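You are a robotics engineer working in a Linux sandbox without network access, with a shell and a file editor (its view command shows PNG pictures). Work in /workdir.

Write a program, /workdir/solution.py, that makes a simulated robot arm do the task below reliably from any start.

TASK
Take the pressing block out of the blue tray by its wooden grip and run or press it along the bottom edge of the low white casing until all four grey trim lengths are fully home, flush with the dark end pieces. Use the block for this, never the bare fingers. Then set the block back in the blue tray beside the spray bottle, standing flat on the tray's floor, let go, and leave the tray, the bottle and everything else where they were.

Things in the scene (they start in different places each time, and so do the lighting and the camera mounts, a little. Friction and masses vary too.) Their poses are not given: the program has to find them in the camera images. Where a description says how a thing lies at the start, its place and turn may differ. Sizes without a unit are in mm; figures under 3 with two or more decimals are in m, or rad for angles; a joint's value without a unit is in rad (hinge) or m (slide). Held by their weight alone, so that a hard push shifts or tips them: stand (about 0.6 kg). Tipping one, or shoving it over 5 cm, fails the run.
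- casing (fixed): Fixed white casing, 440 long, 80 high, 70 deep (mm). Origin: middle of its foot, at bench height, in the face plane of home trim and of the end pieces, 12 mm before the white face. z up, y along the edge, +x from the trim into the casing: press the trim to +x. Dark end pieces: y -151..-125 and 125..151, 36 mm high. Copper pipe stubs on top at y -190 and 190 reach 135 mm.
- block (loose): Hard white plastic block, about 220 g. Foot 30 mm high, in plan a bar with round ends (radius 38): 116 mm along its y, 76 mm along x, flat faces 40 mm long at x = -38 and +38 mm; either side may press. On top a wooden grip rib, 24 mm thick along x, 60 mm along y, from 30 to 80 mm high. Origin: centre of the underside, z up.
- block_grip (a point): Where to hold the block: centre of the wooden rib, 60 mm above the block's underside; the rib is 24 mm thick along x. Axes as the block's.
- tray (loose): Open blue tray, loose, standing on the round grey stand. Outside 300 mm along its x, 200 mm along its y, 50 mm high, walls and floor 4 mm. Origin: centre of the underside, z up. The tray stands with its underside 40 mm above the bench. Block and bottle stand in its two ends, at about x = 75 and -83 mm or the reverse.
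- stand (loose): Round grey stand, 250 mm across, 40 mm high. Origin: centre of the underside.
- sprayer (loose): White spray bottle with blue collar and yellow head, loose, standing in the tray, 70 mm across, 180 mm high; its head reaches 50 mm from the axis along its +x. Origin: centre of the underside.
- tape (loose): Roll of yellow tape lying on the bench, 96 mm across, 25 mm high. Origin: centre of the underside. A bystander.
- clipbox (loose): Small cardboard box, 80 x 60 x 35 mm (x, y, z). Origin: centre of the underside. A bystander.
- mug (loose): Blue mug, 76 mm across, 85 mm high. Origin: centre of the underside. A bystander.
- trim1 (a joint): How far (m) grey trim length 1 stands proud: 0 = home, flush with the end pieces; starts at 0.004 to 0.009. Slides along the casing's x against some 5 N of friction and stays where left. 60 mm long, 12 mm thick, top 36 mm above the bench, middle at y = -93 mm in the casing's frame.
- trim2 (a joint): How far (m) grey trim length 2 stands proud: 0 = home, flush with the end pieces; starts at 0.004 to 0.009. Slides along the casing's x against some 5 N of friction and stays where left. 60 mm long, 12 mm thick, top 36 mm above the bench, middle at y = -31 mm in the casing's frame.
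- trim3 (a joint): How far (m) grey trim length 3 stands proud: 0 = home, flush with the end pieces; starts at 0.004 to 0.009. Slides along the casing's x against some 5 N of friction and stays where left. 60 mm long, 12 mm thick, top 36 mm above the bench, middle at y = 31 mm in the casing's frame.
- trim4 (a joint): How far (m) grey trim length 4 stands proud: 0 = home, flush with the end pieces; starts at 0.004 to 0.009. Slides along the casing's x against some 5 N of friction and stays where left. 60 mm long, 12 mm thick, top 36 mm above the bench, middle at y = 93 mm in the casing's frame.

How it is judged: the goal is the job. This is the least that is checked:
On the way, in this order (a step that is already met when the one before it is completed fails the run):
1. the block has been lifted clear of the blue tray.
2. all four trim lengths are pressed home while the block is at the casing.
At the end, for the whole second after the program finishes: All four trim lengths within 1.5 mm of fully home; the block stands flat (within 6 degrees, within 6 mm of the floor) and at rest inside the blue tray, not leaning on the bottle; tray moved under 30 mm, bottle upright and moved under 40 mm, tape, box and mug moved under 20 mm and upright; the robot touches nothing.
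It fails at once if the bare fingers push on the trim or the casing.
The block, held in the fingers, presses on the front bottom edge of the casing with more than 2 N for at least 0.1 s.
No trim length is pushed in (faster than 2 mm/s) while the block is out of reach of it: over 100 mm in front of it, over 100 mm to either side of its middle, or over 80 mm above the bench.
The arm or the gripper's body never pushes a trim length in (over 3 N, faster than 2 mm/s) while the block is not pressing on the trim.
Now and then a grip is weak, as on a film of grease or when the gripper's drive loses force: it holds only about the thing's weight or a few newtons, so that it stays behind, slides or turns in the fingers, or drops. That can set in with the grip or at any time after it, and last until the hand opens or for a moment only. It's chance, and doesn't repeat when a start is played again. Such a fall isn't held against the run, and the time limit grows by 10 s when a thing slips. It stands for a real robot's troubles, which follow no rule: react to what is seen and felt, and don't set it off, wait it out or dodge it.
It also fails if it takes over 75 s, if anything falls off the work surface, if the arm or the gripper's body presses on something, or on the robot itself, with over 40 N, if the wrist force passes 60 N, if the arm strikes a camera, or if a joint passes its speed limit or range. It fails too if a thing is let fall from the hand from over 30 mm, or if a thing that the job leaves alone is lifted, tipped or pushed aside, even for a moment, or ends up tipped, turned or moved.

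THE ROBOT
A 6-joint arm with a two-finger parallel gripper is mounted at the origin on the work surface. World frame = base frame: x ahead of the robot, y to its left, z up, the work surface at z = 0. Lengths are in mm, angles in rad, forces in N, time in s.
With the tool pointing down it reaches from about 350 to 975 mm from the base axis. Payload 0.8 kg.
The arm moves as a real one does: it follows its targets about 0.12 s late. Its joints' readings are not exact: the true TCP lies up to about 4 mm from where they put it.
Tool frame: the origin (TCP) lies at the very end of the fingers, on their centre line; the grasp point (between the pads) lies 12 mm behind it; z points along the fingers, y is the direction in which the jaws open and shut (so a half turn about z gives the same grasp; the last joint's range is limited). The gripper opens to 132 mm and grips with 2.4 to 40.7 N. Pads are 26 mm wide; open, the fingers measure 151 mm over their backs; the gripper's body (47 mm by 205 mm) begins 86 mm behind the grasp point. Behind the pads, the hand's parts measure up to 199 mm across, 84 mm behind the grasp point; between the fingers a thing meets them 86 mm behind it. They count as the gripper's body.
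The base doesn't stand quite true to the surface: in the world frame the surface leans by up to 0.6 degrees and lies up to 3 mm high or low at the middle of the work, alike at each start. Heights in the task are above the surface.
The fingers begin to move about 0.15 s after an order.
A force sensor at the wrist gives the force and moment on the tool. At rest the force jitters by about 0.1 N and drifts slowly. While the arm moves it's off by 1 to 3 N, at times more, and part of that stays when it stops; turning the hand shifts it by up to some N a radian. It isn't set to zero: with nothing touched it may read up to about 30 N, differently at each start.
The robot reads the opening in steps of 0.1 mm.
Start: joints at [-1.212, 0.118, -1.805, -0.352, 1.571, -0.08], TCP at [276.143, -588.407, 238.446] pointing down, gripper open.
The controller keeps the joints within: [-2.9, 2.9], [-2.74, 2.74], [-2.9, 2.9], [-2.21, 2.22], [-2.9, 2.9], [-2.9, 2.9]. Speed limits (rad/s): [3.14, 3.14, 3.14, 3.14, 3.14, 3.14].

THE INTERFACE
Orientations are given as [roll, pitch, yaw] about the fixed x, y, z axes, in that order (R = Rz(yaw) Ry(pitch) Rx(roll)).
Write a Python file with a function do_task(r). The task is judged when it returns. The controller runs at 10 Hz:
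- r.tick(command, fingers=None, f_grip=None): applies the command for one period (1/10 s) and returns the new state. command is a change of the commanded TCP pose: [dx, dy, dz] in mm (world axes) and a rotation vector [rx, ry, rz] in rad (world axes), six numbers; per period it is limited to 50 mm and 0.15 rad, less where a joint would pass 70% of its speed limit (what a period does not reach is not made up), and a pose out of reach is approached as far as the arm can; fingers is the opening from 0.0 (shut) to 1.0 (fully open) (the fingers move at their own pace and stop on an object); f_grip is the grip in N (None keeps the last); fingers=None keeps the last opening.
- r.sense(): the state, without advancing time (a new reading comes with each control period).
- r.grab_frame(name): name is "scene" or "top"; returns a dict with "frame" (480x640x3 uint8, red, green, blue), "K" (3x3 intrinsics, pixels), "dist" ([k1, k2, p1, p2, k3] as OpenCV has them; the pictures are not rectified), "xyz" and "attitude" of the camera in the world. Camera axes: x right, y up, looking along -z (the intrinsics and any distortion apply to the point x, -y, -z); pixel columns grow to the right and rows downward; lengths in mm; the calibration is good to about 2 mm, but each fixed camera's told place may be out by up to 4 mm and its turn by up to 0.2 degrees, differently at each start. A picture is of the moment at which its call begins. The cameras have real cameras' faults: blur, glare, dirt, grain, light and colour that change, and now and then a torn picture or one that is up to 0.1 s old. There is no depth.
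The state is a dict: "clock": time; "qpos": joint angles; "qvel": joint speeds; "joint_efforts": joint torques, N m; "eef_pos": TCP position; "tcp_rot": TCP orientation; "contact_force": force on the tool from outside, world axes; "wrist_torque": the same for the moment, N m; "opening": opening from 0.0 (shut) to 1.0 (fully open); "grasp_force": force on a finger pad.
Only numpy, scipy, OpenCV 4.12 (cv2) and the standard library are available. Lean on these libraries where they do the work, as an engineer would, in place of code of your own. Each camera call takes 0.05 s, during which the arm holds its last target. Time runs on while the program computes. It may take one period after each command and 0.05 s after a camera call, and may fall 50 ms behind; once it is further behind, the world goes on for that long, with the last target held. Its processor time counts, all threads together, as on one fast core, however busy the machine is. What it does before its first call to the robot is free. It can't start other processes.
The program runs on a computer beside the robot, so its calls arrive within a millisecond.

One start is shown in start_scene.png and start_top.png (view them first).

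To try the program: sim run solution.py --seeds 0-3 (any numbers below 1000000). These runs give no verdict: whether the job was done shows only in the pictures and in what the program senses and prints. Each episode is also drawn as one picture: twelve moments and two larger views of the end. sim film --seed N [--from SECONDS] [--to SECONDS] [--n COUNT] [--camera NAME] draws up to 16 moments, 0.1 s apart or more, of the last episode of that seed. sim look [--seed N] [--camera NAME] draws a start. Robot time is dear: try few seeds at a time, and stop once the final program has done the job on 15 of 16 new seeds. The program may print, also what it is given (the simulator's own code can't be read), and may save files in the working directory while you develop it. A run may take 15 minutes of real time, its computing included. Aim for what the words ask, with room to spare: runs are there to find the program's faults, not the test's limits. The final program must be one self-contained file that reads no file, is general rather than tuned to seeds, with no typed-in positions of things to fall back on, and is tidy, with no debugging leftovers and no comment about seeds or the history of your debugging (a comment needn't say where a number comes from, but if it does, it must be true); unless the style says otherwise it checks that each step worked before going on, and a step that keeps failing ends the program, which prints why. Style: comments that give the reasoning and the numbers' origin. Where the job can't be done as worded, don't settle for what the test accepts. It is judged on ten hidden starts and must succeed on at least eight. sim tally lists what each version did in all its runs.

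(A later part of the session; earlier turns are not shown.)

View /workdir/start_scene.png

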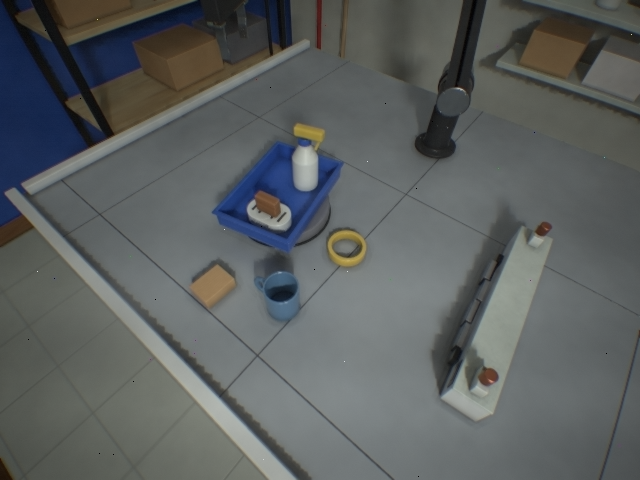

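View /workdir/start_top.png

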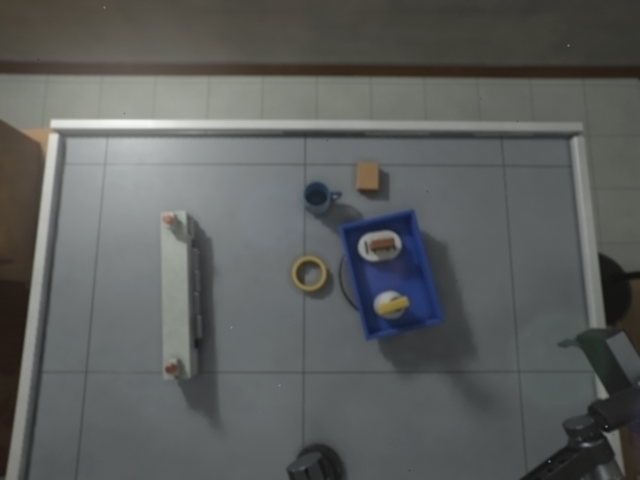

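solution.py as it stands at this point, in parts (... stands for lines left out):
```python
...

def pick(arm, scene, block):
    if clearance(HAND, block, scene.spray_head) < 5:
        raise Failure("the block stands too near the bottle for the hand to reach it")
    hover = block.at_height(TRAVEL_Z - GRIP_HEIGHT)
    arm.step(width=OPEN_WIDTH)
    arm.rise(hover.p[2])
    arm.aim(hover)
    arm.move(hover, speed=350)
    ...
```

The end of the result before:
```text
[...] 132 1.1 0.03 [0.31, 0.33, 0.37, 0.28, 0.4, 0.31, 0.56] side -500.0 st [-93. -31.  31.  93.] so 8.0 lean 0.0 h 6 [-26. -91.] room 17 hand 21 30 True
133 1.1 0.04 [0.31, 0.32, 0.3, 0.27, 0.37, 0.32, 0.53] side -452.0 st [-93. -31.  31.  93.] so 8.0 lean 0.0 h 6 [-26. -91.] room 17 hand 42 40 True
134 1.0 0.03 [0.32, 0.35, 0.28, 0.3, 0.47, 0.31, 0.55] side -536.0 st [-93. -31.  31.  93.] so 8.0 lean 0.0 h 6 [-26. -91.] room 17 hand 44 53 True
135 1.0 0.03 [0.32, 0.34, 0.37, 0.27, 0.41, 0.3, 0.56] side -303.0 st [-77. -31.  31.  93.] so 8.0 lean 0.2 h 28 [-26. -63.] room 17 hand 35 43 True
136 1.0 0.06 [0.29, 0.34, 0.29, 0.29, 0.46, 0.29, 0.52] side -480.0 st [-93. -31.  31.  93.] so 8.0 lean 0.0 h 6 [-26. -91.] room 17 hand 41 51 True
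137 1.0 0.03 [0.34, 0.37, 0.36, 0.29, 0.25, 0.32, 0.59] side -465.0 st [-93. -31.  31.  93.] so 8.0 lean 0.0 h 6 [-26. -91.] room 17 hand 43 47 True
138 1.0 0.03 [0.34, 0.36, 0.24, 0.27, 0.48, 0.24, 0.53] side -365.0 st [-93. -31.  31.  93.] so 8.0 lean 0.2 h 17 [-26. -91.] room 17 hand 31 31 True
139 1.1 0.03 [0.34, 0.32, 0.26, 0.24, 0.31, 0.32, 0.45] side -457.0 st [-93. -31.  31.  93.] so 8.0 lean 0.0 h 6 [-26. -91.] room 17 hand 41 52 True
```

```bash
cd /workdir; python3 - <<'E'
s=open('solution.py').read()
s=s.replace('''        raise Failure("the block stands too near the bottle for the hand to reach it")
''','''        raise Failure("the block stands too near the bottle for the hand to reach it")
    # What it stands on gives its height better than the cameras do.
    block = block.at_height(TRAY_FLOOR if block.p[2] > TRAY_FLOOR / 2 else 0.0)
''')
open('solution.py','w').write(s)
E
cat > wrap.txt <<'E'

import pickle,sys
_do=do_task
class Proxy:
    def __init__(s,r): s.r=r;s.log=[];s.fr=[];s.n=0;s.t0=None;s.done=False
    def sense(s): return s.r.sense()
    def grab_frame(s,n):
        f=s.r.grab_frame(n);s.fr.append((n,f));return f
    def tick(s,c,fingers=None,f=None):
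        fr=sys._getframe(1);arm=fr.f_locals['self'];names=[]
        while fr and fr.f_code.co_name!='run': names.append(fr.f_code.co_name);fr=fr.f_back
        tag='/'.join(names[:0:-1])
        if INJ and not s.done:
            if s.t0 is None and INJ[0] in tag and arm.holding and eval(INJ[1]): s.t0=0
            if s.t0 is not None:
                if s.t0==0: fingers=INJ[2]/132;print('inject',arm.state['clock'],arm.pose.p.round())
                if s.t0>=INJ[3]: fingers=0. if fingers is None else fingers;s.done=True
                s.t0+=1
        st=s.r.tick(c,fingers,f)
        s.log.append((tag,dict(st),arm.target.p,arm.target.R,arm.from_tool(Pose(st['eef_pos'],turn('xyz',st['tcp_rot']))).__dict__))
        return st
_survey=survey;KEEP={}
def survey(r):
    o=_survey(r);KEEP['cas']=o[0].casing.__dict__;KEEP['tray']=o[0].tray.__dict__;L=o[1]
    print('lane',np.array(L.stations),'lean %.2f h %.1f'%(L.lean,L.height),np.array(L.landing_at),'block',o[0].tray.local(o[2].p).round());return o
_la=look_again
def look_again(arm,scene):
    b=_la(arm,scene);print('seen',b.p.round(),'in tray',scene.tray.local(b.p).round(),np.degrees(rotvec(b.R@scene.tray.R.T)[2]).round());return b
_land=land
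def land(arm,lane):
    z=_land(arm,lane);print('bench %.1f'%z);return z
def do_task(r):
    p=Proxy(r)
    try:
        _do(p)
        p.fr+=[(n,r.grab_frame(n)) for n in('top','scene')]
    finally:
        import time
        pickle.dump((p.log,p.fr,KEEP),open('data/run_%d.pkl'%(time.time()*1000),'wb'))
E
cat > dev.sh <<'E'
#!/bin/bash
( cat solution.py; echo "INJ=${2:-None}"; cat wrap.txt ) > dev.py
for s in ${1//,/ }; do sim run dev.py --seeds $s | grep -v '^1 run'; f=$(ls -t data/run_* 2>/dev/null| head -1); [ -n "$f" ] && mv $f data/log_$s.pkl; done
E
chmod +x dev.sh; cat > show.py <<'E'
import pickle,sys,numpy as np
from scipy.spatial.transform import Rotation as Ro
np.set_printoptions(precision=1,suppress=True,linewidth=200)
L,F,K=pickle.load(open(f'data/log_{sys.argv[1]}.pkl','rb'));a,b=map(float,sys.argv[2:4]);R=K['cas']['R'];o=K['cas']['p']*[1,1,0]
last=None
for tag,s,p,Rt,m in L:
    if tag!=last and ('descend' in tag or tag.endswith('press')) or last is None: f0=prev if last else s['contact_force']
    last=tag;prev=s['contact_force']
    if a<=s['clock']<=b: print(f"{s['clock']:.1f} {tag[-18:]} {(m['p']-o)@R} e{(m['p']-p)@R} r{np.degrees(Ro.from_matrix(m['R']).as_rotvec()*0+np.cross([0,0,1],m['R'][:,2]))@R} F{(s['contact_force']-f0)@R} o{s['opening']*132:.1f} g{s['grasp_force']:.0f} v{np.abs(s['qvel']).max():.1f}".replace('  ',' '))
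E
./dev.sh 2; python3 show.py 2 4 30
```

```text
seed 2: stopped at 75.00 s: out of time (75.0 s, 1.54 s of it while the program computed)
  peaks (forces smoothed over 0.04 s; joint_speed as a share of its limit): {'wrist_N': 11.59, 'joint_speed': 0.29}
  printed:
    lane [-93. -31.  31.  93.] lean 0.00 h 6.0 [-26. -91.] block [ 83. -11.   1.]
    bench 0.6
    19.0 s: the block found no firm stop at the trim; gripping again
    seen [591. 197.   1.] in tray [  15. -406.  -43.] -91.0
    bench 0.1
    39.9 s: the block found no firm stop at the trim; gripping again
    seen [585. 198.   1.] in tray [  21. -406.  -43.] -91.0
    bench 0.2
    60.9 s: the block found no firm stop at the trim; gripping again
    seen [585. 198.   1.] in tray [  21. -406.  -43.] -91.0
    bench 0.2
seed 2 drawn, picture: /workdir/pics/film_14_2.png
4.1 pick/move [-444.6 -40.4 192. ] e[-1.3 -4.2 30.5] r[-0.5 0.2 0. ] F[-1.2 -1.2 -1.7] o55.9 g0 v0.5
4.2 pick/move [-444.9 -41.  169.1] e[-1.6 -4.7 31.5] r[-0.6 0.2 0. ] F[0.2 3.2 0.5] o55.9 g0 v0.6
4.3 pick/move [-444.7 -40.5 145.1] e[-1.4 -4.3 27.8] r[-0.4 0.2 0. ] F[-0. -0.6 -0.3] o55.9 g0 v0.5
4.4 pick/move [-444.5 -39.9 124.4] e[-1.2 -3.7 20.6] r[-0.3 0.1 0. ] F[-0.2 2.2 -0.6] o55.9 g0 v0.4
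4.5 pick/move [-444.4 -39.6 110.5] e[-1.1 -3.4 11.5] r[-0.3 0.1 0. ] F[ 0.5 1.2 -0.3] o55.9 g0 v0.2
4.6 pick/settle [-444.3 -39.2 104. ] e[-1. -3. 5.] r[-0.3 0.1 0. ] F[-0.3 0. -0.4] o55.9 g0 v0.1
4.7 pick/settle [-444.  -38.7 102.1] e[-0.7 -2.5 3.1] r[-0.3 0.1 0. ] F[-0.6 0.3 0.3] o55.9 g0 v0.0
4.8 pick/settle [-443.7 -38.1 101.2] e[-0.4 -1.9 2.2] r[-0.2 0.1 0. ] F[-0.4 0.2 0.1] o55.9 g0 v0.0
4.9 pick/settle [-443.4 -37.3 100.3] e[-0.1 -1.  1.3] r[-0.1 0.1 0. ] F[-0.6 0.4 -0.1] o55.9 g0 v0.0
5.0 pick/descend [-443.4 -37.4  99.5] e[-0.1 -1.2 4.5] r[-0.2 0.1 0. ] F[-0.2 0.4 0.3] o55.9 g0 v0.1
5.1 pick/descend [-443.4 -37.4  95.5] e[-0.1 -1.2 8.5] r[-0.2 0.1 0. ] F[-0.1 0.2 -0.2] o55.9 g0 v0.2
5.2 pick/descend [-443.2 -36.8  87.2] e[ 0.1 -0.6 11. ] r[-0.1 0.  0. ] F[-0.5 0.6 -0.3] o55.9 g0 v0.2
5.3 pick/descend [-442.8 -36.  76.7] e[0.5 0.2 8.5] r[ 0.1 -0.  0. ] F[ 0.2 -0.3 0.1] o55.9 g0 v0.2
5.4 pick/descend [-442.7 -35.7  68.2] e[0.6 0.5 6.1] r[ 0.1 -0.  0. ] F[ 0.5 0.4 -0.8] o55.9 g0 v0.2
5.5 pick/descend [-442.9 -36.2  62.5] e[0.4 0. 4.9] r[ 0. -0. 0.] F[-0.1 0.3 -0.1] o55.9 g0 v0.1
5.6 pick/descend [-443.  -36.3  57.9] e[ 0.3 -0.1 4.3] r[0. 0. 0.] F[0.5 0.7 0.1] o55.9 g0 v0.1
5.7 pick/descend [-443.1 -36.6  54. ] e[ 0.2 -0.3 4.4] r[-0. 0. 0.] F[-0.3 -0.1 -0.5] o55.9 g0 v0.1
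5.8 pick/descend [-443.  -36.6  50. ] e[ 0.3 -0.3 4.4] r[-0. 0. 0.] F[-0.5 -0.  0.6] o55.9 g0 v0.1
5.9 pick/descend [-442.9 -36.2  46.1] e[0.4 0. 2.1] r[ 0. -0. 0.] F[-0.9 0.4 -0.1] o55.9 g0 v0.1
6.0 pick/settle [-443.2 -36.  44.2] e[0.1 0.2 0.2] r[ 0. -0. 0.] F[ 0.1 0.5 -0.1] o55.9 g0 v0.0
6.1 pick/settle [-443.5 -36.4  44.2] e[-0.2 -0.1 0.2] r[-0. 0. 0.] F[0.1 0.3 0.3] o55.9 g0 v0.0
6.2 pick/set_fingers [-443.5 -36.3  44.2] e[-0.2 -0.1 0.2] r[-0. 0. 0.] F[0.1 0.2 0.1] o55.9 g0 v0.0
6.3 pick/set_fingers [-443.5 -36.4  44.2] e[-0.2 -0.1 0.2] r[-0. 0. 0.] F[-0.2 -0.  0.1] o51.5 g0 v0.0
6.4 pick/set_fingers [-443.5 -36.3  44.2] e[-0.2 -0.1 0.2] r[-0. 0. 0.] F[0.2 0.1 0.1] o33.8 g0 v0.0
6.5 pick/set_fingers [-444.7 -35.7  44. ] e[-1.4 0.6 0. ] r[0.1 0.2 0. ] F[ 0.2 -0.3 -1.1] o23.8 g40 v0.0
6.6 pick/set_fingers [-444.7 -35.6  44. ] e[-1.4 0.6 -0. ] r[0.1 0.3 0. ] F[-0. -0.1 -0.7] o23.8 g40 v0.0
6.7 carry/rise/move [-444.7 -35.6  44. ] e[-1.4 0.6 -5.1] r[0.1 0.3 0. ] F[-0.3 0. -0.8] o23.8 g40 v0.0
6.8 carry/rise/move [-443.3 -32.  44.6] e[ 0.  4.2 -18.4] r[ 0.7 -0.1 0. ] F[ 0.2 -1.8 -1.7] o23.8 g40 v0.3
6.9 carry/rise/move [-439.5 -24.3  49.2] e[ 3.8 12. -32.8] r[ 1.6 -0.8 0. ] F[ 0.5 0.4 -3.2] o23.8 g40 v0.4
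7.0 carry/rise/move [-440.3 -26.4  67.8] e[ 3.  9.8 -33.2] r[ 1.3 -0.7 0. ] F[-0.2 -0.2 -2.5] o23.8 g40 v0.4
7.1 carry/rise/move [-441.1 -29.3  88.3] e[ 2.2  6.9 -26.6] r[ 0.9 -0.6 0. ] F[ 0.5 0.1 -1.5] o23.8 g40 v0.4
7.2 carry/rise/move [-440.8 -29.7 101.9] e[ 2.5  6.5 -18.1] r[ 0.8 -0.7 0. ] F[ 0.3 -0.8 -1.6] o23.8 g40 v0.3
7.3 carry/move [-441.1 -30.9 109.9] e[ -0.  5.7 -10.1] r[ 0.7 -0.7 0. ] F[-0.7 0.1 -1. ] o23.8 g40 v0.1
7.4 carry/move [-441.8 -32.3 114.2] e[-7.5 5.3 -5.8] r[ 0.5 -0.4 0. ] F[ 0.  0.4 -2. ] o23.8 g40 v0.1
7.5 carry/move [-441.7 -31.8 115.9] e[-18.4  7.3 -4.1] r[0.7 0.4 0. ] F[-1.6 0. -2.5] o23.8 g40 v0.5
7.6 carry/move [-427.2 -37.4 118.7] e[-18.8  3.9 -1.3] r[ 0.1 -0.1 0. ] F[-0.4 -1.2 -1.5] o23.8 g40 v0.3
7.7 carry/move [-408.3 -43.7 121.9] e[-18.3  0.2  1.9] r[-0.4 -0.5 0. ] F[ 0.5 -1.3 -1.9] o23.8 g40 v0.3
7.8 carry/move [-394.2 -47.3 124.6] e[-25.4 -0.3  4.6] r[-0.3 0.4 0. ] F[ 0.2 1.5 -2.8] o23.8 g40 v0.3
7.9 carry/move [-373.1 -51.9 126.1] e[-27.9 -1.5  6.1] r[-0.5 0.4 0. ] F[-0.5 1.9 -1.9] o23.8 g40 v0.4
8.0 carry/move [-346.6 -55.5 125.5] e[-26.6 -1.4  5.5] r[-0.6 -0.1 0. ] F[-0.8 0.4 -1.9] o23.8 g40 v0.5
8.1 carry/move [-321.1 -59.  125.8] e[-27.2 -1.2  5.8] r[-0.6 -0.2 0. ] F[ 1.  0.7 -0.5] o23.8 g40 v0.5
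8.2 carry/move [-295.3 -60.9 125.6] e[-27.9  0.7  5.6] r[-0.6 -0.  0. ] F[-0.9 -0.9 -1.9] o23.8 g40 v0.5
8.3 carry/move [-268.5 -62.  123.9] e[-27.4  3.4  3.9] r[-0.4 -0.1 0. ] F[ 1.2 0.2 -3. ] o23.8 g40 v0.5
8.4 carry/move [-241.6 -63.6 121.8] e[-25.9  5.5  1.8] r[-0.1 -0.2 0. ] F[ 0.9 0.1 -2.6] o23.8 g40 v0.5
8.5 carry/move [-215.4 -67.7 122.5] e[-23.8  4.9  2.5] r[-0.2 -0.4 0. ] F[-0.3 -2.9 -2. ] o23.8 g40 v0.5
8.6 carry/move [-191.  -70.8 122.6] e[-21.8  5.  2.6] r[-0.2 -0.3 0. ] F[ 1.1 -1.7 -3.4] o23.8 g40 v0.6
8.7 carry/move [-167.5 -73.6 122.4] e[-18.8  5.2  2.4] r[-0.1 -0.3 0. ] F[ 2.7 -1.5 -2.9] o23.8 g40 v0.6
8.8 carry/move [-145.1 -76.1 122.6] e[-14.7  5.3  2.6] r[-0.1 -0.4 0. ] F[ 2.2 -0.9 -3.2] o23.8 g40 v0.6
8.9 carry/move [-124.  -78.  122.7] e[-9.7 5.7 2.7] r[-0.1 -0.4 0. ] F[ 2.2 -0.2 -1.7] o23.8 g40 v0.6
9.0 carry/move [-108.  -80.2 122.8] e[-7.4 5.5 2.8] r[-0.2 -0.4 0. ] F[ 2.2 0.1 -3. ] o23.8 g40 v0.5
9.1 carry/move [-96.9 -82.8 122.9] e[-7.7 4.6 2.9] r[-0.3 0.2 0. ] F[ 1.6 -1. -2.4] o23.8 g40 v0.5
9.2 carry/move [-84.3 -84.1 122.9] e[-4.4 4.6 2.9] r[-0.2 -0.  0. ] F[ 1.4 -0.9 -3.2] o23.8 g40 v0.4
9.3 carry/move [-72.2 -84.7 122.9] e[0.6 5.1 2.9] r[-0.1 -0.6 0. ] F[ 3. -0.5 -3.2] o23.8 g40 v0.4
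9.4 carry/move [-66.1 -85.9 122.9] e[1.8 4.6 2.9] r[-0.2 -0.4 0. ] F[ 3.2 -0.5 -2.1] o23.8 g40 v0.3
9.5 carry/move [-61.1 -87. 122.6] e[3.9 3.8 2.6] r[-0.1 -0.5 0. ] F[ 3.6 -0.6 -2.2] o23.8 g40 v0.2
9.6 carry/move [-61.3 -88.7 121.7] e[2.7 2.3 1.7] r[-0.1 -0.1 0. ] F[ 2.8 -0.9 -2.4] o23.8 g40 v0.1
9.7 carry/settle [-62.6 -89.8 120.8] e[1.4 1.2 0.8] r[-0.1 0.1 0. ] F[ 3.2 -0.4 -2.1] o23.8 g40 v0.0
9.8 carry/settle [-63.7 -90.4 120.3] e[0.3 0.6 0.3] r[-0.1 0.3 0. ] F[ 2.9 -0.3 -2.4] o23.8 g40 v0.0
9.9 land/land/descend [-63.8 -90.7 119.8] e[0.2 0.3 3.8] r[-0.1 0.3 0. ] F[0.3 0.3 0.4] o23.8 g40 v0.0
10.0 land/land/descend [-63.3 -92.1 117.3] e[ 0.7 -1.1 9.3] r[-0.1 0.2 0. ] F[-0.5 0.6 0.8] o23.8 g40 v0.2
10.1 land/land/descend [-62.4 -97. 114.2] e[ 1.6 -6. 18.2] r[-0.7 -0.1 0. ] F[-0.2 -0.1 2.6] o23.8 g40 v0.3
10.2 land/land/descend [-62.9 -96.3 101.7] e[ 1.1 -5.3 20.7] r[-0.6 -0.1 0. ] F[-0.4 -0.6 1.5] o23.8 g40 v0.3
10.3 land/land/descend [-64. -92.8 83.3] e[ 0. -1.8 17.3] r[-0.  0.1 0. ] F[-1.3 0.3 0.1] o23.8 g40 v0.4
10.4 land/land/descend [-63.8 -94.  69.3] e[ 0.2 -3. 18.3] r[-0.2 0.  0. ] F[-0.5 0.1 0.7] o23.8 g40 v0.4
10.5 land/land/descend [-63.9 -94.  54.6] e[ 0.1 -3. 16.4] r[-0.2 0.1 0. ] F[0.3 0.6 0.1] o23.8 g40 v0.3
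10.6 land/land/descend [-64.1 -93.2 41.1] e[-0.1 -2.2 12.4] r[-0.1 0.1 0. ] F[ 0.3 0.2 -0.9] o23.8 g40 v0.3
10.7 land/land/descend [-64. -93.1 31.2] e[ 0. -2.1 9.7] r[-0.1 0.  0. ] F[ 0.3 -0.3 -0.8] o23.8 g40 v0.2
10.8 land/land/descend [-64. -92.3 23.2] e[-0. -1.3 7. ] r[-0.1 0.  0. ] F[ 0.2 -0.1 -0.2] o23.8 g40 v0.2
10.9 land/land/descend [-64.1 -91.8 17.3] e[-0.1 -0.8 5.2] r[-0. 0. 0.] F[-0.3 0.3 0.3] o23.8 g40 v0.1
11.0 land/land/descend [-64.1 -91.7 13.1] e[-0.1 -0.7 4. ] r[-0.1 0.  0. ] F[0.5 0.2 0.1] o23.8 g40 v0.1
11.1 land/land/descend [-64.1 -91.5  9.8] e[-0.1 -0.5 3. ] r[-0. -0. 0.] F[-0.1 0.7 0.6] o23.8 g40 v0.1
11.2 land/land/descend [-64.1 -91.4  7.4] e[-0.1 -0.4 2.3] r[-0. 0. 0.] F[0.4 0.4 0.3] o23.8 g40 v0.0
11.3 land/land/descend [-64.1 -91.3  5.5] e[-0.1 -0.3 1.9] r[-0. -0. 0.] F[0.2 0.2 0.1] o23.8 g40 v0.0
11.4 land/land/descend [-64. -91.3  3.9] e[-0. -0.3 1.8] r[-0. -0. 0.] F[-0.3 0.2 0.2] o23.8 g40 v0.0
11.5 land/land/descend [-64.2 -91.2  2.4] e[-0.2 -0.2 1.8] r[-0. -0. 0.] F[0. 0.1 0.2] o23.8 g40 v0.0
11.6 land/land/descend [-64.1 -91.3  0.9] e[-0.1 -0.3 1.8] r[-0. -0. 0.] F[-0.1 1.1 1.7] o23.8 g40 v0.1
11.7 land/land/descend [-63.9 -92.7  0.8] e[ 0.1 -1.7 3.1] r[-0.2 -0.  0. ] F[0.2 0.8 2.2] o23.8 g40 v0.0
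11.8 land/land/descend [-63.8 -94.  0.6] e[ 0.2 -3.  4.5] r[-0.5 0.1 0. ] F[0.3 1.4 5.4] o23.8 g40 v0.0
11.9 land/land/descend [-63.8 -94.6  0.5] e[ 0.2 -3.6 -0. ] r[-0.5 0.1 0. ] F[-0.1 1.4 6.6] o23.8 g40 v0.0
12.0 press_all/move [-64. -94.  0.6] e[ 0. -3. -4.] r[-0.4 0.1 0. ] F[ 1. -1.1 5.4] o23.8 g40 v0.4
12.1 press_all/move [-64.8 -90.8  1.1] e[-0.8 0.2 -7.5] r[0.2 0. 0. ] F[ 0.4 -0.9 2.5] o23.8 g40 v0.1
12.2 press_all/move [-65.7 -88.  1.7] e[-6.2 3. -5.9] r[ 0.7 -0.1 0. ] F[0.6 0. 0.2] o23.8 g40 v0.1
12.3 press_all/move [-65.6 -87.8  1.7] e[-10.6  3.2 -4.9] r[ 0.7 -0.1 0. ] F[-0.2 -0.4 0.9] o23.8 g40 v0.1
12.4 press_all/move [-64.5 -87.  1.6] e[-9.5 6. -5. ] r[0.6 0.4 0. ] F[-0.2 0.6 0.6] o23.8 g40 v0.2
12.5 press_all/settle [-56.2 -86.8  3.2] e[-1.2 6.2 -3.3] r[ 0.8 -0.7 0. ] F[-0.7 0.8 0. ] o23.8 g40 v0.1
12.6 press_all/settle [-55.1 -90.  6.2] e[-0.1 3. -0.4] r[ 0.2 -0.  0. ] F[ 0.2 -0.3 0. ] o23.8 g40 v0.2
12.7 press_all/settle [-53.4 -90.5  7. ] e[1.6 2.5 0.4] r[0.1 0. 0. ] F[-0.1 -0.  0.4] o23.8 g40 v0.2
12.8 press_all/settle [-51.9 -90.6  7. ] e[3.1 2.4 0.4] r[ 0.1 -0.2 0. ] F[ 0.2 -0.1 0.4] o23.8 g40 v0.0
12.9 press_all/settle [-53. -91.4  6.8] e[2. 1.6 0.3] r[0.1 0. 0. ] F[0.7 0.3 0.6] o23.8 g40 v0.1
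13.0 press_all/settle [-53.9 -92.  6.7] e[1.1 1. 0.1] r[-0.  0.2 0. ] F[-0.2 0.  0.2] o23.8 g40 v0.0
13.1 press_all/press [-53.5 -92.2  6.5] e[-0.5 1. -0. ] r[0. 0.1 0. ] F[ 0.3 0.1 -0.3] o23.8 g40 v0.0
13.2 press_all/press [-53. -92.8  6.4] e[-2.  0.5 -0.1] r[0. 0.1 0. ] F[ 0.2 -0.  0.1] o23.8 g40 v0.0
13.3 press_all/press [-52.3 -93.7  6.5] e[-3.3 -0.3 -0.1] r[-0. -0. 0.] F[ 0.8 0.1 -0.1] o23.8 g40 v0.0
13.4 press_all/press [-51.6 -94.3  6.6] e[-4.6 -1.1 0. ] r[-0. -0.1 0. ] F[ 0.3 0.1 -0.2] o23.8 g40 v0.0
13.5 press_all/press [-51.3 -94.8  6.6] e[-6.3 -1.8 0. ] r[-0. 0. 0.] F[0. 0.4 0.1] o23.8 g40 v0.0
13.6 press_all/press [-51.3 -95.2  6.6] e[-8.3 -2.6 0. ] r[-0.1 0.3 0. ] F[-0.5 0.5 0. ] o23.8 g40 v0.1
13.7 press_all/press [-51.4 -95.4  6.7] e[-10.4 -3.2  0.1] r[-0.3 0.8 0. ] F[-2.5 0.2 0.4] o23.8 g40 v0.1
13.8 press_all/press [-51.4 -95.5  6.7] e[-12.4 -3.8  0.1] r[-0.4 1.2 0. ] F[-4.  0.2 0.5] o23.8 g40 v0.0
13.9 press_all/press [-50.6 -95.4  6.7] e[-13.6 -4.2  0.1] r[-0.3 1.2 0. ] F[-5.3 -0.7 -0.4] o23.8 g40 v0.0
14.0 press_all/press [-48.7 -95.2  6.6] e[-13.7 -4.5  0.1] r[-0.3 0.9 0. ] F[-5. -0.9 0.2] o23.8 g40 v0.1
14.1 press_all/press [-46.9 -94.7  6.5] e[-13.9 -4.4 -0. ] r[-0.2 0.6 0. ] F[-5.2 -1.3 0. ] o23.8 g40 v0.0
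14.2 press_all/press [-45.5 -94.5  6.5] e[-14.5 -4.6 -0.1] r[-0.1 0.5 0. ] F[-5.1 -1.7 0.2] o23.8 g40 v0.0
14.3 press_all/press [-45. -94.6  6.5] e[-16.  -5.  -0.1] r[-0.2 0.5 0. ] F[-5.6 -0.6 0.5] o23.8 g40 v0.0
14.4 press_all/press [-44.8 -94.7  6.5] e[-17.8 -5.4 -0.1] r[-0.2 0.7 0. ] F[-6.6 -0.5 1. ] o23.8 g40 v0.0
14.5 press_all/press [-44.7 -94.8  6.4] e[-19.7 -5.8 -0.2] r[-0.2 0.8 0. ] F[-7.2 -0.2 1.1] o23.8 g40 v0.0
14.6 press_all/press [-44.6 -94.9  6.2] e[-21.6 -6.3 -0.4] r[-0.2 0.9 0. ] F[-7.6 -0.5 1.1] o23.8 g40 v0.0
14.7 press_all/press [-44.5 -95.1  6.1] e[-23.5 -6.8 -0.6] r[-0.2 0.9 0. ] F[-7.8 -0.9 1.3] o23.8 g40 v0.0
14.8 press_all/press [-44.4 -95.2  6. ] e[-25.4 -7.4 -0.8] r[-0.2 1.  0. ] F[-8.6 -0.8 1. ] o23.8 g40 v0.0
14.9 press_all/press [-44.2 -95.3  6. ] e[-27.2 -8.  -0.9] r[-0.2 1.  0. ] F[-9.1 -1.2 0.7] o23.8 g40 v0.0
15.0 press_all/press [-44.1 -95.4  6. ] e[-29.1 -8.5 -1. ] r[-0.2 1.  0. ] F[-9.4 -0.7 1.1] o23.8 g40 v0.0
15.1 press_all/press [-44.1 -95.4  6. ] e[-31.1 -9.  -1.2] r[-0.3 1.1 0. ] F[-9.5 -0.7 1.4] o23.8 g40 v0.0
15.2 press_all/press [-44.1 -95.5  5.9] e[-33.1 -9.6 -1.3] r[-0.3 1.1 0. ] F[-9.4 -0.8 1.1] o23.8 g40 v0.0
15.3 press_all/press [-44.1 -95.6  5.9] e[-35.1 -10.1 -1.5] r[-0.3 1.2 0. ] F[-9.7 -0.8 1.2] o23.8 g40 v0.0
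15.4 press_all/press [-44.1 -95.6  5.9] e[-37.1 -10.7 -1.7] r[-0.3 1.2 0. ] F[-9.7 -1.  1.4] o23.8 g40 v0.0
15.5 press_all/press [-44.1 -95.6  5.9] e[-39.1 -11.3 -1.8] r[-0.3 1.3 0. ] F[-10.  -0.9  1.5] o23.8 g40 v0.0
15.6 press_all/press [-44.1 -95.7  5.7] e[-41.1 -11.8 -2.1] r[-0.3 1.3 0. ] F[-9.8 -0.9 1.4] o23.8 g40 v0.0
15.7 press_all/press [-44. -95.8  5.7] e[-43. -12.4 -2.3] r[-0.4 1.3 0. ] F[-9.9 -1.2 1.4] o23.8 g40 v0.0
15.8 press_all/press [-44. -95.8  5.6] e[-45. -13.  -2.5] r[-0.4 1.3 0. ] F[-9.8 -1.  1.5] o23.8 g40 v0.0
15.9 press_all/press [-44. -95.9  5.6] e[-47. -13.7 -2.8] r[-0.4 1.3 0. ] F[-10.  -0.7  1.5] o23.8 g40 v0.0
16.0 press_all/press [-44. -95.9  5.5] e[-49. -14.3 -3. ] r[-0.4 1.3 0. ] F[-10.4 -0.9  1.4] o23.8 g40 v0.0
16.1 press_all/press [-44. -95.9  5.4] e[-51. -14.9 -3.3] r[-0.4 1.3 0. ] F[-10.2 -0.8  1.6] o23.8 g40 v0.0
16.2 press_all/press [-44. -96.  5.4] e[-53. -15.5 -3.6] r[-0.4 1.4 0. ] F[-10.3 -0.8  1.6] o23.8 g40 v0.0
16.3 press_all/press [-43.9 -96.  5.3] e[-54.9 -16.1 -3.9] r[-0.4 1.4 0. ] F[-10.4 -0.9  1.6] o23.8 g40 v0.0
16.4 press_all/press [-43.9 -96.  5.3] e[-56.9 -16.8 -4.2] r[-0.4 1.4 0. ] F[-10.5 -0.6  2.2] o23.8 g40 v0.0
16.5 press_all/press [-44. -96.1  5.3] e[-59. -17.4 -4.5] r[-0.4 1.4 0. ] F[-10.6 -0.6  2. ] o23.8 g40 v0.0
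16.6 press_all/press [-43.9 -96.1  5.3] e[-60.9 -18.  -4.7] r[-0.4 1.4 0. ] F[-10.8 -0.3  2.3] o23.8 g40 v0.0
16.7 press_all/press [-43.9 -96.1  5.1] e[-62.9 -18.7 -5.1] r[-0.4 1.4 0. ] F[-10.6 -0.2  2. ] o23.8 g40 v0.0
16.8 press_all/press [-43.9 -96.2  5.1] e[-64.9 -19.3 -5.4] r[-0.4 1.4 0. ] F[-10.7 -0.2  2.3] o23.8 g40 v0.0
16.9 press_all/press [-43.9 -96.2  5. ] e[-66.9 -19.9 -5.8] r[-0.4 1.4 0. ] F[-11.  -0.  2.4] o23.8 g40 v0.0
17.0 press_all/press [-44. -96.2  4.9] e[-69. -20.6 -6.2] r[-0.4 1.4 0. ] F[-10.9 -0.1  2.4] o23.8 g40 v0.0
17.1 press_all/press [-44. -96.3  4.8] e[-71. -21.2 -6.6] r[-0.4 1.4 0. ] F[-10.6  0.1  2.3] o23.8 g40 v0.0
17.2 press_all/press [-43.9 -96.3  4.7] e[-73. -21.8 -7.1] r[-0.4 1.4 0. ] F[-10.9  0.4  2.6] o23.8 g40 v0.0
17.3 press_all/press [-43.9 -96.3  4.6] e[-75. -22.5 -7.6] r[-0.4 1.4 0. ] F[-10.9  0.2  2.5] o23.8 g40 v0.0
17.4 press_all/press [-43.9 -96.3  4.5] e[-77. -23.1 -8.1] r[-0.4 1.4 0. ] F[-10.7  0.2  2.6] o23.8 g40 v0.0
17.5 press_all/press [-44. -96.4  4.4] e[-79. -23.7 -8.6] r[-0.4 1.4 0. ] F[-11.  0.3  2.2] o23.8 g40 v0.0
17.6 press_all/move [-44. -96.4  4.4] e[-78. -23.5 -8.5] r[-0.4 1.4 0. ] F[-10.9 -0.  2.3] o23.8 g40 v0.0
17.7 press_all/move [-44. -96.4  4.4] e[-75.1 -22.9 -8.3] r[-0.4 1.4 0. ] F[-11.  0.1  2.2] o23.8 g40 v0.0
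17.8 press_all/move [-44. -96.4  4.4] e[-70.4 -21.8 -8. ] r[-0.4 1.4 0. ] F[-10.9 -0.1  2. ] o23.8 g40 v0.0
17.9 press_all/move [-44. -96.4  4.4] e[-64.1 -20.4 -7.5] r[-0.4 1.4 0. ] F[-10.7 -0.3  2.2] o23.8 g40 v0.0
18.0 press_all/move [-44. -96.5  4.4] e[-56.5 -18.7 -7. ] r[-0.4 1.4 0. ] F[-10.7 -0.3  1.8] o23.8 g40 v0.0
18.1 press_all/move [-43.9 -96.4  4.3] e[-47.9 -16.7 -6.5] r[-0.3 1.2 0. ] F[-9.8 -1.1 1.4] o23.8 g40 v0.0
18.2 press_all/move [-43.9 -96.1  4.2] e[-38.6 -14.3 -6. ] r[-0.1 0.8 0. ] F[-8.6 -2.5 -0.7] o23.8 g40 v0.1
18.3 press_all/move [-43.7 -95.8  4.3] e[-29. -11.9 -5.1] r[0.1 0.4 0. ] F[-7.7 -2.5 -1.8] o23.8 g40 v0.1
18.4 press_all/move [-43.7 -95.6  4.8] e[-19.8 -9.7 -4. ] r[ 0.2 -0.  0. ] F[-7.7 -2.3 -1.7] o23.8 g40 v0.1
18.5 press_all/move [-43.6 -95.6  5.3] e[-11.2 -7.7 -2.9] r[ 0.3 -0.5 0. ] F[-7.1 -2.3 -1.6] o23.8 g40 v0.1
18.6 press_all/move [-43.7 -95.6  5.7] e[-3.6 -5.9 -2. ] r[ 0.3 -0.9 0. ] F[-5.5 -1.9 -1.9] o23.8 g40 v0.0
18.7 press_all/move [-43.8 -95.6  6.1] e[ 2.6 -4.5 -1.1] r[ 0.3 -1.  0. ] F[-3.9 -1.6 -1.1] o23.8 g40 v0.0
18.8 press_all/move [-44. -95.3  6.7] e[ 7.1 -3.2 -0.1] r[ 0.2 -1.1 0. ] F[-1.9 -2. -0.6] o23.8 g40 v0.0
18.9 press_all/move [-44.5 -94.6  7.7] e[ 9.5 -1.8 1. ] r[ 0.1 -1.2 0. ] F[-0.7 -1.7 -0.2] o23.8 g40 v0.1
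19.0 press_all/move [-46.2 -92.4  6.9] e[8.8 0.6 0.4] r[ 0.3 -1.1 0. ] F[ 0.4 -0.4 -0.3] o23.8 g40 v0.0
19.1 recover [-47.8 -90.6  5.8] e[ 7.2 2.4 -0.8] r[ 0.4 -0.9 0. ] F[ 0.3 0.9 -0.5] o23.8 g40 v0.1
19.2 recover/descend [-50.5 -91.8  6.2] e[4.5 1.2 1.3] r[ 0.2 -0.5 0. ] F[ 0.1 -0.6 0.9] o23.8 g40 v0.1
19.3 recover/descend [-52.3 -92.7  6.2] e[2.7 0.3 2.8] r[-0. -0.3 0. ] F[-0.4 -0.8 0.5] o23.8 g40 v0.0
19.4 recover/descend [-53.1 -93.2  6.3] e[ 1.9 -0.2 4.3] r[-0.2 -0.3 0. ] F[ 0.2 -0.8 0.3] o23.8 g40 v0.0
19.5 recover/descend [-53.7 -94.5  6.5] e[ 1.3 -1.5 6. ] r[-0.4 -0.2 0. ] F[ 0.1 -1.  0.9] o23.8 g40 v0.0
19.6 recover/descend [-54.2 -94.2  4.2] e[ 0.8 -1.2 5.2] r[-0.3 -0.2 0. ] F[-0.2 -1.  0.3] o23.8 g40 v0.0
19.7 recover/descend [-54.7 -93.3  0.9] e[ 0.3 -0.3 3.4] r[-0.1 -0.1 0. ] F[-0.2 2.1 4.2] o23.8 g40 v0.1
19.8 recover/descend [-54.5 -94.5  0.8] e[ 0.5 -1.5 -0.1] r[-0.3 -0.1 0. ] F[ 0. -1.1 2. ] o23.8 g40 v0.2
19.9 let_go/set_fingers [-54.7 -94.4  0.8] e[ 0.3 -1.4 -0.1] r[-0.3 -0.  0. ] F[ 0.4 -0.6 2.5] o23.8 g40 v0.1
20.0 let_go/set_fingers [-53.7 -93.4  0.4] e[ 1.3 -0.4 -0.5] r[-0. -0.2 0. ] F[ 0. -0.7 2.3] o28.2 g0 v0.1
20.1 let_go/set_fingers [-53.6 -92.5 -0.2] e[ 1.4 0.5 -1. ] r[ 0.1 -0.3 0. ] F[ 0.1 -0.8 2.9] o46.1 g0 v0.0
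20.2 let_go/set_fingers [-54.6 -93.  0. ] e[ 0.4 -0. -0.8] r[ 0. -0.1 0. ] F[-0.2 -0.8 2.8] o54.8 g0 v0.0
20.3 let_go/set_fingers [-55.6 -92.8 -0.3] e[-0.6 0.2 -1.2] r[0.1 0.1 0. ] F[ 0.3 -0.7 2.3] o55.8 g0 v0.0
20.4 let_go/set_fingers [-55.6 -93.  -0.1] e[-0.6 -0. -1. ] r[0. 0.1 0. ] F[ 0. -0.5 2.6] o55.9 g0 v0.0
20.5 r/let_go/rise/move [-55.8 -92.5 -0.5] e[-0.8 0.5 -3.8] r[0.1 0.2 0. ] F[ 0.2 -0.8 2.6] o55.9 g0 v0.0
20.6 r/let_go/rise/move [-56.2 -91.1  1. ] e[-1.2 1.9 -9.5] r[0.3 0.2 0. ] F[-0.1 -0.8 1.5] o55.9 g0 v0.1
20.7 r/let_go/rise/move [-56.6 -89.8  7.2] e[ -1.6  3.2 -15. ] r[0.4 0.2 0. ] F[ 0.7 -1.5 2.6] o55.9 g0 v0.2
20.8 r/let_go/rise/move [-56.7 -87.7 17.1] e[ -1.7  5.3 -20.7] r[0.6 0.2 0. ] F[ 0.7 -1.  2.2] o55.9 g0 v0.3
20.9 r/let_go/rise/move [-56.5 -89.1 33.6] e[ -1.5  3.9 -23. ] r[0.4 0.2 0. ] F[-1.6 -0.3 2.6] o55.9 g0 v0.4
21.0 r/let_go/rise/move [-56.4 -89.3 52.3] e[ -1.4  3.7 -25.7] r[0.4 0.2 0. ] F[-0.6 -2.  3. ] o55.9 g0 v0.5
21.1 r/let_go/rise/move [-56.4 -89.3 73. ] e[ -1.4  3.7 -27.8] r[0.4 0.2 0. ] F[ 0.9 -0.8 3. ] o55.9 g0 v0.5
21.2 r/let_go/rise/move [-56.4 -89.6 95.6] e[ -1.4  3.4 -28.5] r[0.4 0.2 0. ] F[ 0.4 -0.5 3. ] o55.9 g0 v0.5
21.3 r/let_go/rise/move [-56.3 -89.8 118.7] e[ -1.3  3.2 -28.2] r[0.3 0.2 0. ] F[1.4 0.3 2. ] o55.9 g0 v0.5
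21.4 r/let_go/rise/move [-56.3 -90. 141.4] e[ -1.3  3. -26.8] r[0.3 0.2 0. ] F[ 0.8 -0.1 3.4] o55.9 g0 v0.5
21.5 r/let_go/rise/move [-56.2 -90.2 162.8] e[ -1.2  2.8 -24.3] r[0.3 0.1 0. ] F[-0.6 0.  2.7] o55.9 g0 v0.5
21.6 r/let_go/rise/move [-56.2 -90.3 181.7] e[ -1.2  2.7 -21. ] r[0.3 0.1 0. ] F[-0.9 0.  2.4] o55.9 g0 v0.4
21.7 r/let_go/rise/move [-56.2 -90.4 197.5] e[ -1.2  2.6 -16.8] r[0.2 0.1 0. ] F[-0.1 0.2 3.6] o55.9 g0 v0.3
21.8 r/let_go/rise/move [-56.1 -90.5 209.6] e[ -1.1  2.5 -12. ] r[0.2 0.1 0. ] F[-0.7 -0.5 3.3] o55.9 g0 v0.2
21.9 r/let_go/rise/move [-55.6 -91.6 218.3] e[-0.6 1.4 -5.7] r[0.1 0.1 0. ] F[-1.1 -1.2 3.5] o55.9 g0 v0.1
22.0 in/look_again/move [-55.6 -92. 222.1] e[ 2.5 1.1 -1.9] r[0.1 0. 0. ] F[-0.5 -0.6 3.2] o55.9 g0 v0.0
22.1 in/look_again/move [-56.9 -91.3 222.5] e[10.2 1.9 -1.5] r[ 0.2 -0.  0. ] F[-0.3 -1.1 2.9] o55.9 g0 v0.0
22.2 in/look_again/move [-58.8 -92.1 226.5] e[23.1 1.2 2.5] r[-0.1 -0.5 0. ] F[ 0.2 -0.1 3.6] o55.9 g0 v0.5
22.3 in/look_again/move [-78.1 -96.4 230.5] e[23.7 -2.7 6.5] r[-0.7 0.1 0. ] F[-1.6 -0.4 3.3] o55.9 g0 v0.4
22.4 in/look_again/move [-99.3 -95.6 227.7] e[27. -1.5 3.7] r[-0.3 -0.3 0. ] F[-1. -2.4 2.5] o55.9 g0 v0.4
22.5 in/look_again/move [-122.4 -95.9 227.5] e[32. -1.5 3.5] r[-0.3 -0.3 0. ] F[-0.5 -0.8 2.4] o55.9 g0 v0.4
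22.6 in/look_again/move [-150.8 -96.9 228. ] e[34.4 -2.  4. ] r[-0.3 -0.2 0. ] F[-0.9 -1.7 2.6] o55.9 g0 v0.5
22.7 in/look_again/move [-182.5 -97.4 227.8] e[35.3 -2.  3.8] r[-0.3 -0.1 0. ] F[-0.7 -0.8 2.4] o55.9 g0 v0.5
22.8 in/look_again/move [-213.8 -98.  228. ] e[37.1 -2.2 4. ] r[-0.4 -0.3 0. ] F[-0.7 1.2 2.7] o55.9 g0 v0.6
22.9 in/look_again/move [-247.3 -98.6 228. ] e[36.1 -2.3 4. ] r[-0.4 -0.2 0. ] F[-0.8 0.1 3. ] o55.9 g0 v0.6
23.0 in/look_again/move [-281.  -98.5 228. ] e[33.2 -1.8 4. ] r[-0.4 0.1 0. ] F[-1.5 0.5 0.9] o55.9 g0 v0.6
23.1 in/look_again/move [-314.  -96.7 227.9] e[28.3 0.4 3.9] r[-0.3 0.3 0. ] F[ 0.2 -0.  1.4] o55.9 g0 v0.5
23.2 in/look_again/move [-344.4 -93.8 225. ] e[22.4 3.7 1. ] r[0. 0.2 0. ] F[-1.4 -1.6 3.2] o55.9 g0 v0.5
23.3 in/look_again/move [-372.1 -92.3 224. ] e[14.6 5.5 -0. ] r[0.2 0.5 0. ] F[-3. -1.8 2.3] o55.9 g0 v0.3
23.4 in/look_again/move [-387.4 -93.8 224.6] e[14.1 4.2 0.6] r[-0.1 -0.3 0. ] F[-0. -1.8 3.7] o55.9 g0 v0.3
23.5 in/look_again/move [-405.6 -93.2 224.3] e[4.9 4.9 0.3] r[0.2 0.3 0. ] F[-1.8 -1.2 3.1] o55.9 g0 v0.2
23.6 in/look_again/move [-411.7 -95.1 224.2] e[1.9 3. 0.2] r[0.1 0. 0. ] F[-1.5 -1.9 3.1] o55.9 g0 v0.1
23.7 k_again/look_again [-414.8 -96.2 224.1] e[-1.2 1.9 0.1] r[0.1 0.1 0. ] F[-1.3 -1.4 2.7] o55.9 g0 v0.0
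24.3 pick [-414.  -98.  223.9] e[-0.4 0.1 -0.1] r[ 0. -0. 0.] F[-1.3 -1.1 2.7] o55.9 g0 v0.0
24.4 pick/rise/move [-413.8 -98.1 224. ] e[-0.2 0.1 -0. ] r[0. 0. 0.] F[-1.4 -1.1 2.8] o55.9 g0 v0.0
24.5 pick/move [-413.7 -98.1 223.9] e[-3.2 0.1 -0.1] r[0. 0.1 0. ] F[-1.5 -1.1 2.9] o55.9 g0 v0.0
24.6 pick/move [-412.  -98.4 224. ] e[-10.7 -0.2 -0. ] r[0.1 0.3 0. ] F[-1.6 -1.4 1.9] o55.9 g0 v0.1
24.7 pick/move [-402.9 -100.3 224.2] e[-16.7 -1.9  0.2] r[0.1 0.2 0. ] F[-2.6 -1.  1.2] o55.9 g0 v0.2
24.8 pick/move [-388.2 -102.3 226.9] e[-22.4 -3.7  2.9] r[-0.2 0.3 0. ] F[-0.3 -0.8 2.4] o55.9 g0 v0.3
24.9 pick/move [-367.2 -101.6 226.1] e[-26.3 -2.8  2.1] r[-0.2 0.2 0. ] F[-0.5 -1.1 1.6] o55.9 g0 v0.4
25.0 pick/move [-342.5 -102.  226.1] e[-30.3 -2.9  2.1] r[-0.2 0.2 0. ] F[ 0.9 -1.4 2. ] o55.9 g0 v0.4
25.1 pick/move [-313.8 -102.6 226.6] e[-33.1 -3.2  2.6] r[-0.3 0.1 0. ] F[-0.9 -0.9 1.7] o55.9 g0 v0.5
25.2 pick/move [-282.4 -102.9 226.5] e[-34.9 -3.3  2.5] r[-0.3 0.1 0. ] F[-0.2 -1.3 2.2] o55.9 g0 v0.6
25.3 pick/move [-249.1 -103.  226.6] e[-35.4 -3.  2.6] r[-0.3 0.1 0. ] F[-1.3 -0.5 0.7] o55.9 g0 v0.6
25.4 pick/move [-215.2 -101.2 226.5] e[-34.7 -1.  2.5] r[-0.3 0.  0. ] F[-0.1 -1.2 2.6] o55.9 g0 v0.6
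25.5 pick/move [-181.7 -98.4 223.6] e[-32.7  2.1 -0.4] r[0. 0. 0.] F[-0.3 0.3 2.8] o55.9 g0 v0.6
25.6 pick/move [-148.9 -97.4 222.7] e[-28.6  3.3 -1.3] r[0.1 0. 0. ] F[ 0.7 -0.8 2.8] o55.9 g0 v0.5
25.7 pick/move [-117.3 -96.9 223.4] e[-21.9  4.1 -0.6] r[ 0.1 -0.  0. ] F[-1.6 -0.4 5.2] o55.9 g0 v0.5
25.8 pick/move [-86. -95.1 223.1] e[-11.  6.1 -0.9] r[ 0.3 -1.  0. ] F[2.2 0.2 2.9] o55.9 g0 v0.4
25.9 pick/move [-70.8 -96.1 223.1] e[-10.8  5.2 -0.9] r[ 0.1 -0.  0. ] F[-1. -2.3 1.1] o55.9 g0 v0.3
26.0 pick/move [-51.8 -95.7 223.4] e[-1.  5.8 -0.6] r[ 0.3 -0.8 0. ] F[ 1.4 -0.1 3. ] o55.9 g0 v0.2
26.1 pick/move [-47.3 -98.2 223.8] e[ 0.3 3.2 -0.2] r[ 0.1 -0.3 0. ] F[-0.7 -0.6 3.1] o55.9 g0 v0.1
26.2 pick/move [-45. -99.7 223.7] e[2.6 1.8 3.1] r[ 0. -0.2 0. ] F[ 0.5 -0.4 2.9] o55.9 g0 v0.1
26.3 pick/move [ -47.1 -102.4 221.7] e[ 0.5 -1. 11.1] r[-0.2 0.1 0. ] F[-0.2 -0.  2.3] o55.9 g0 v0.2
26.4 pick/move [ -47.2 -107.7 218.6] e[ 0.4 -6.2 23.8] r[-1.1 0.1 0. ] F[ 0.5 -1.5 4.5] o55.9 g0 v0.3
26.5 pick/move [ -47.3 -105.5 200.3] e[ 0.3 -4. 25.7] r[-0.6 0.2 0. ] F[ 0.2 -0.9 3.1] o55.9 g0 v0.4
26.6 pick/move [ -47.3 -105.3 179.7] e[ 0.3 -3.9 28.1] r[-0.5 0.2 0. ] F[ 0.3 -2.2 2.6] o55.9 g0 v0.5
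26.7 pick/move [ -47.2 -105.9 157.6] e[ 0.5 -4.5 30.2] r[-0.6 0.2 0. ] F[ 0.7 -0.9 2.7] o55.9 g0 v0.5
26.8 pick/move [ -47.3 -105.4 133.1] e[ 0.3 -3.9 28.7] r[-0.4 0.2 0. ] F[-0.6 -0.3 3.9] o55.9 g0 v0.5
26.9 pick/move [ -47.3 -105.4 110.2] e[ 0.3 -4. 26. ] r[-0.4 0.2 0. ] F[-0.2 0.5 1.8] o55.9 g0 v0.5
27.0 pick/move [ -47.4 -105.1  89.6] e[ 0.2 -3.7 21.2] r[-0.3 0.2 0. ] F[ 1. -0.1 1.2] o55.9 g0 v0.4
27.1 pick/move [ -47.5 -104.9  73.5] e[ 0.1 -3.4 15.1] r[-0.3 0.2 0. ] F[ 0.5 -0.2 1.1] o55.9 g0 v0.3
27.2 pick/move [ -47.2 -104.3  63. ] e[ 0.4 -2.9 8. ] r[-0.2 0.1 0. ] F[ 0. -1.4 1.1] o55.9 g0 v0.2
27.3 pick/settle [ -47.3 -103.3  57.7] e[ 0.3 -1.9 2.7] r[-0.2 0.1 0. ] F[ 0.2 -1.  2.3] o55.9 g0 v0.1
27.4 pick/settle [ -47.2 -103.2  56.9] e[ 0.4 -1.8 1.9] r[-0.2 0.  0. ] F[ 0.1 -0.2 2.6] o55.9 g0 v0.0
27.5 pick/settle [ -47.7 -102.9  56.4] e[-0.1 -1.5 1.4] r[-0.2 0.1 0. ] F[ 0. -0.9 2.6] o55.9 g0 v0.0
27.6 pick/settle [ -47.8 -102.2  55.8] e[-0.2 -0.8 0.8] r[-0.1 0.  0. ] F[-0.2 -0.5 2.6] o55.9 g0 v0.0
27.7 pick/descend [ -47.7 -102.5  55.4] e[-0.1 -1.1 4.4] r[-0.2 0.  0. ] F[ 0.6 -0.3 0.8] o55.9 g0 v0.1
27.8 pick/descend [ -47.5 -102.6  51.5] e[ 0.1 -1.1 8.5] r[-0.2 -0.  0. ] F[-0.5 0.  0.1] o55.9 g0 v0.1
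27.9 pick/descend [ -47.7 -102.  43.2] e[-0.1 -0.5 10.9] r[-0.1 0.  0. ] F[ 0.4 0. -0.2] o55.9 g0 v0.2
28.0 pick/descend [ -47.9 -101.1  32.7] e[-0.3 0.4 8.5] r[0.1 0. 0. ] F[ 0.1 -0.4 -0.1] o55.9 g0 v0.2
28.1 pick/descend [ -48. -100.8  24.1] e[-0.4 0.7 6. ] r[0.1 0. 0. ] F[-0.1 0.4 0.4] o55.9 g0 v0.2
28.2 pick/descend [ -47.9 -101.3  18.5] e[-0.3 0.1 4.9] r[0. 0. 0.] F[-0.6 -0.6 0.4] o55.9 g0 v0.1
28.3 pick/descend [ -47.7 -101.5  13.9] e[-0. -0.  4.3] r[ 0. -0. 0.] F[-0.2 -0.1 0.4] o55.9 g0 v0.1
28.4 pick/descend [ -47.7 -101.7  10. ] e[-0. -0.3 4.4] r[-0. -0. 0.] F[ 0.1 -0.4 0.4] o55.9 g0 v0.1
28.5 pick/descend [ -47.6 -101.7  6. ] e[-0. -0.3 4.4] r[-0. -0. 0.] F[ 0.5 -0.8 0.1] o55.9 g0 v0.1
28.6 pick/descend [ -47.8 -101.3  2.1] e[-0.1 0.1 2.1] r[0. 0. 0.] F[ 0.1 -0.8 -0.5] o55.9 g0 v0.1
28.7 pick/settle [ -47.8 -101.2  0.2] e[-0.2 0.2 0.2] r[0. 0. 0.] F[-0. -0.8 0.1] o55.9 g0 v0.0
28.8 pick/settle [ -47.6 -101.6  0.2] e[-0. -0.2 0.2] r[-0. -0. 0.] F[ 0.2 -0.5 0.3] o55.9 g0 v0.0
28.9 pick/set_fingers [ -47.7 -101.6  0.1] e[-0.1 -0.1 0.1] r[-0. -0. 0.] F[ 0.1 -0.2 0.2] o55.9 g0 v0.0
29.0 pick/set_fingers [ -47.6 -101.6  0.2] e[-0. -0.2 0.2] r[-0. -0. 0.] F[ 0.2 -0.2 0.2] o51.5 g0 v0.0
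29.1 pick/set_fingers [ -49.1 -101.8  0.1] e[-1.5 -0.4 0.1] r[-0.1 0.3 0. ] F[-1.2 -0.1 -0. ] o33.8 g0 v0.2
29.2 pick/set_fingers [ -48.9 -102.5  0.4] e[-1.3 -1.  0.4] r[ 0. -0.3 0. ] F[ 0.1 -0.2 0.9] o23.8 g40 v0.1
29.3 pick/set_fingers [ -48.9 -102.7  0.5] e[-1.3 -1.2 0.5] r[ 0. -0.4 0. ] F[ 0.4 -0.3 0.1] o23.8 g40 v0.0
29.4 carry/rise/move [ -49.2 -102.4  0.3] e[-1.5 -0.9 -4.3] r[-0. -0.1 0. ] F[ 0.4 -0.5 -0.1] o23.8 g40 v0.1
29.5 carry/rise/move [-49.7 -99.3  0.5] e[ -2.1  2.2 -17.1] r[0.5 0.2 0. ] F[ 0.9 -1.9 -1. ] o23.8 g40 v0.3
29.6 carry/rise/move [-50.7 -91.6  5.7] e[ -3.1  9.9 -31.4] r[1.6 0.1 0. ] F[-0.5 -0.3 -3.9] o23.8 g40 v0.3
29.7 carry/rise/move [-51.8 -91.8 23.5] e[ -4.2  9.7 -36.5] r[1.4 0.3 0. ] F[ 1.2 0.3 -1.8] o23.8 g40 v0.5
29.8 carry/rise/move [-51.7 -92.9 46. ] e[ -4.1  8.6 -37. ] r[1.3 0.3 0. ] F[ 0.2 0.2 -4.3] o23.8 g40 v0.5
29.9 carry/rise/move [-51.4 -93.8 68.8] e[ -3.8  7.6 -33.6] r[1.2 0.3 0. ] F[-1.3 1.1 -4.1] o23.8 g40 v0.5
```

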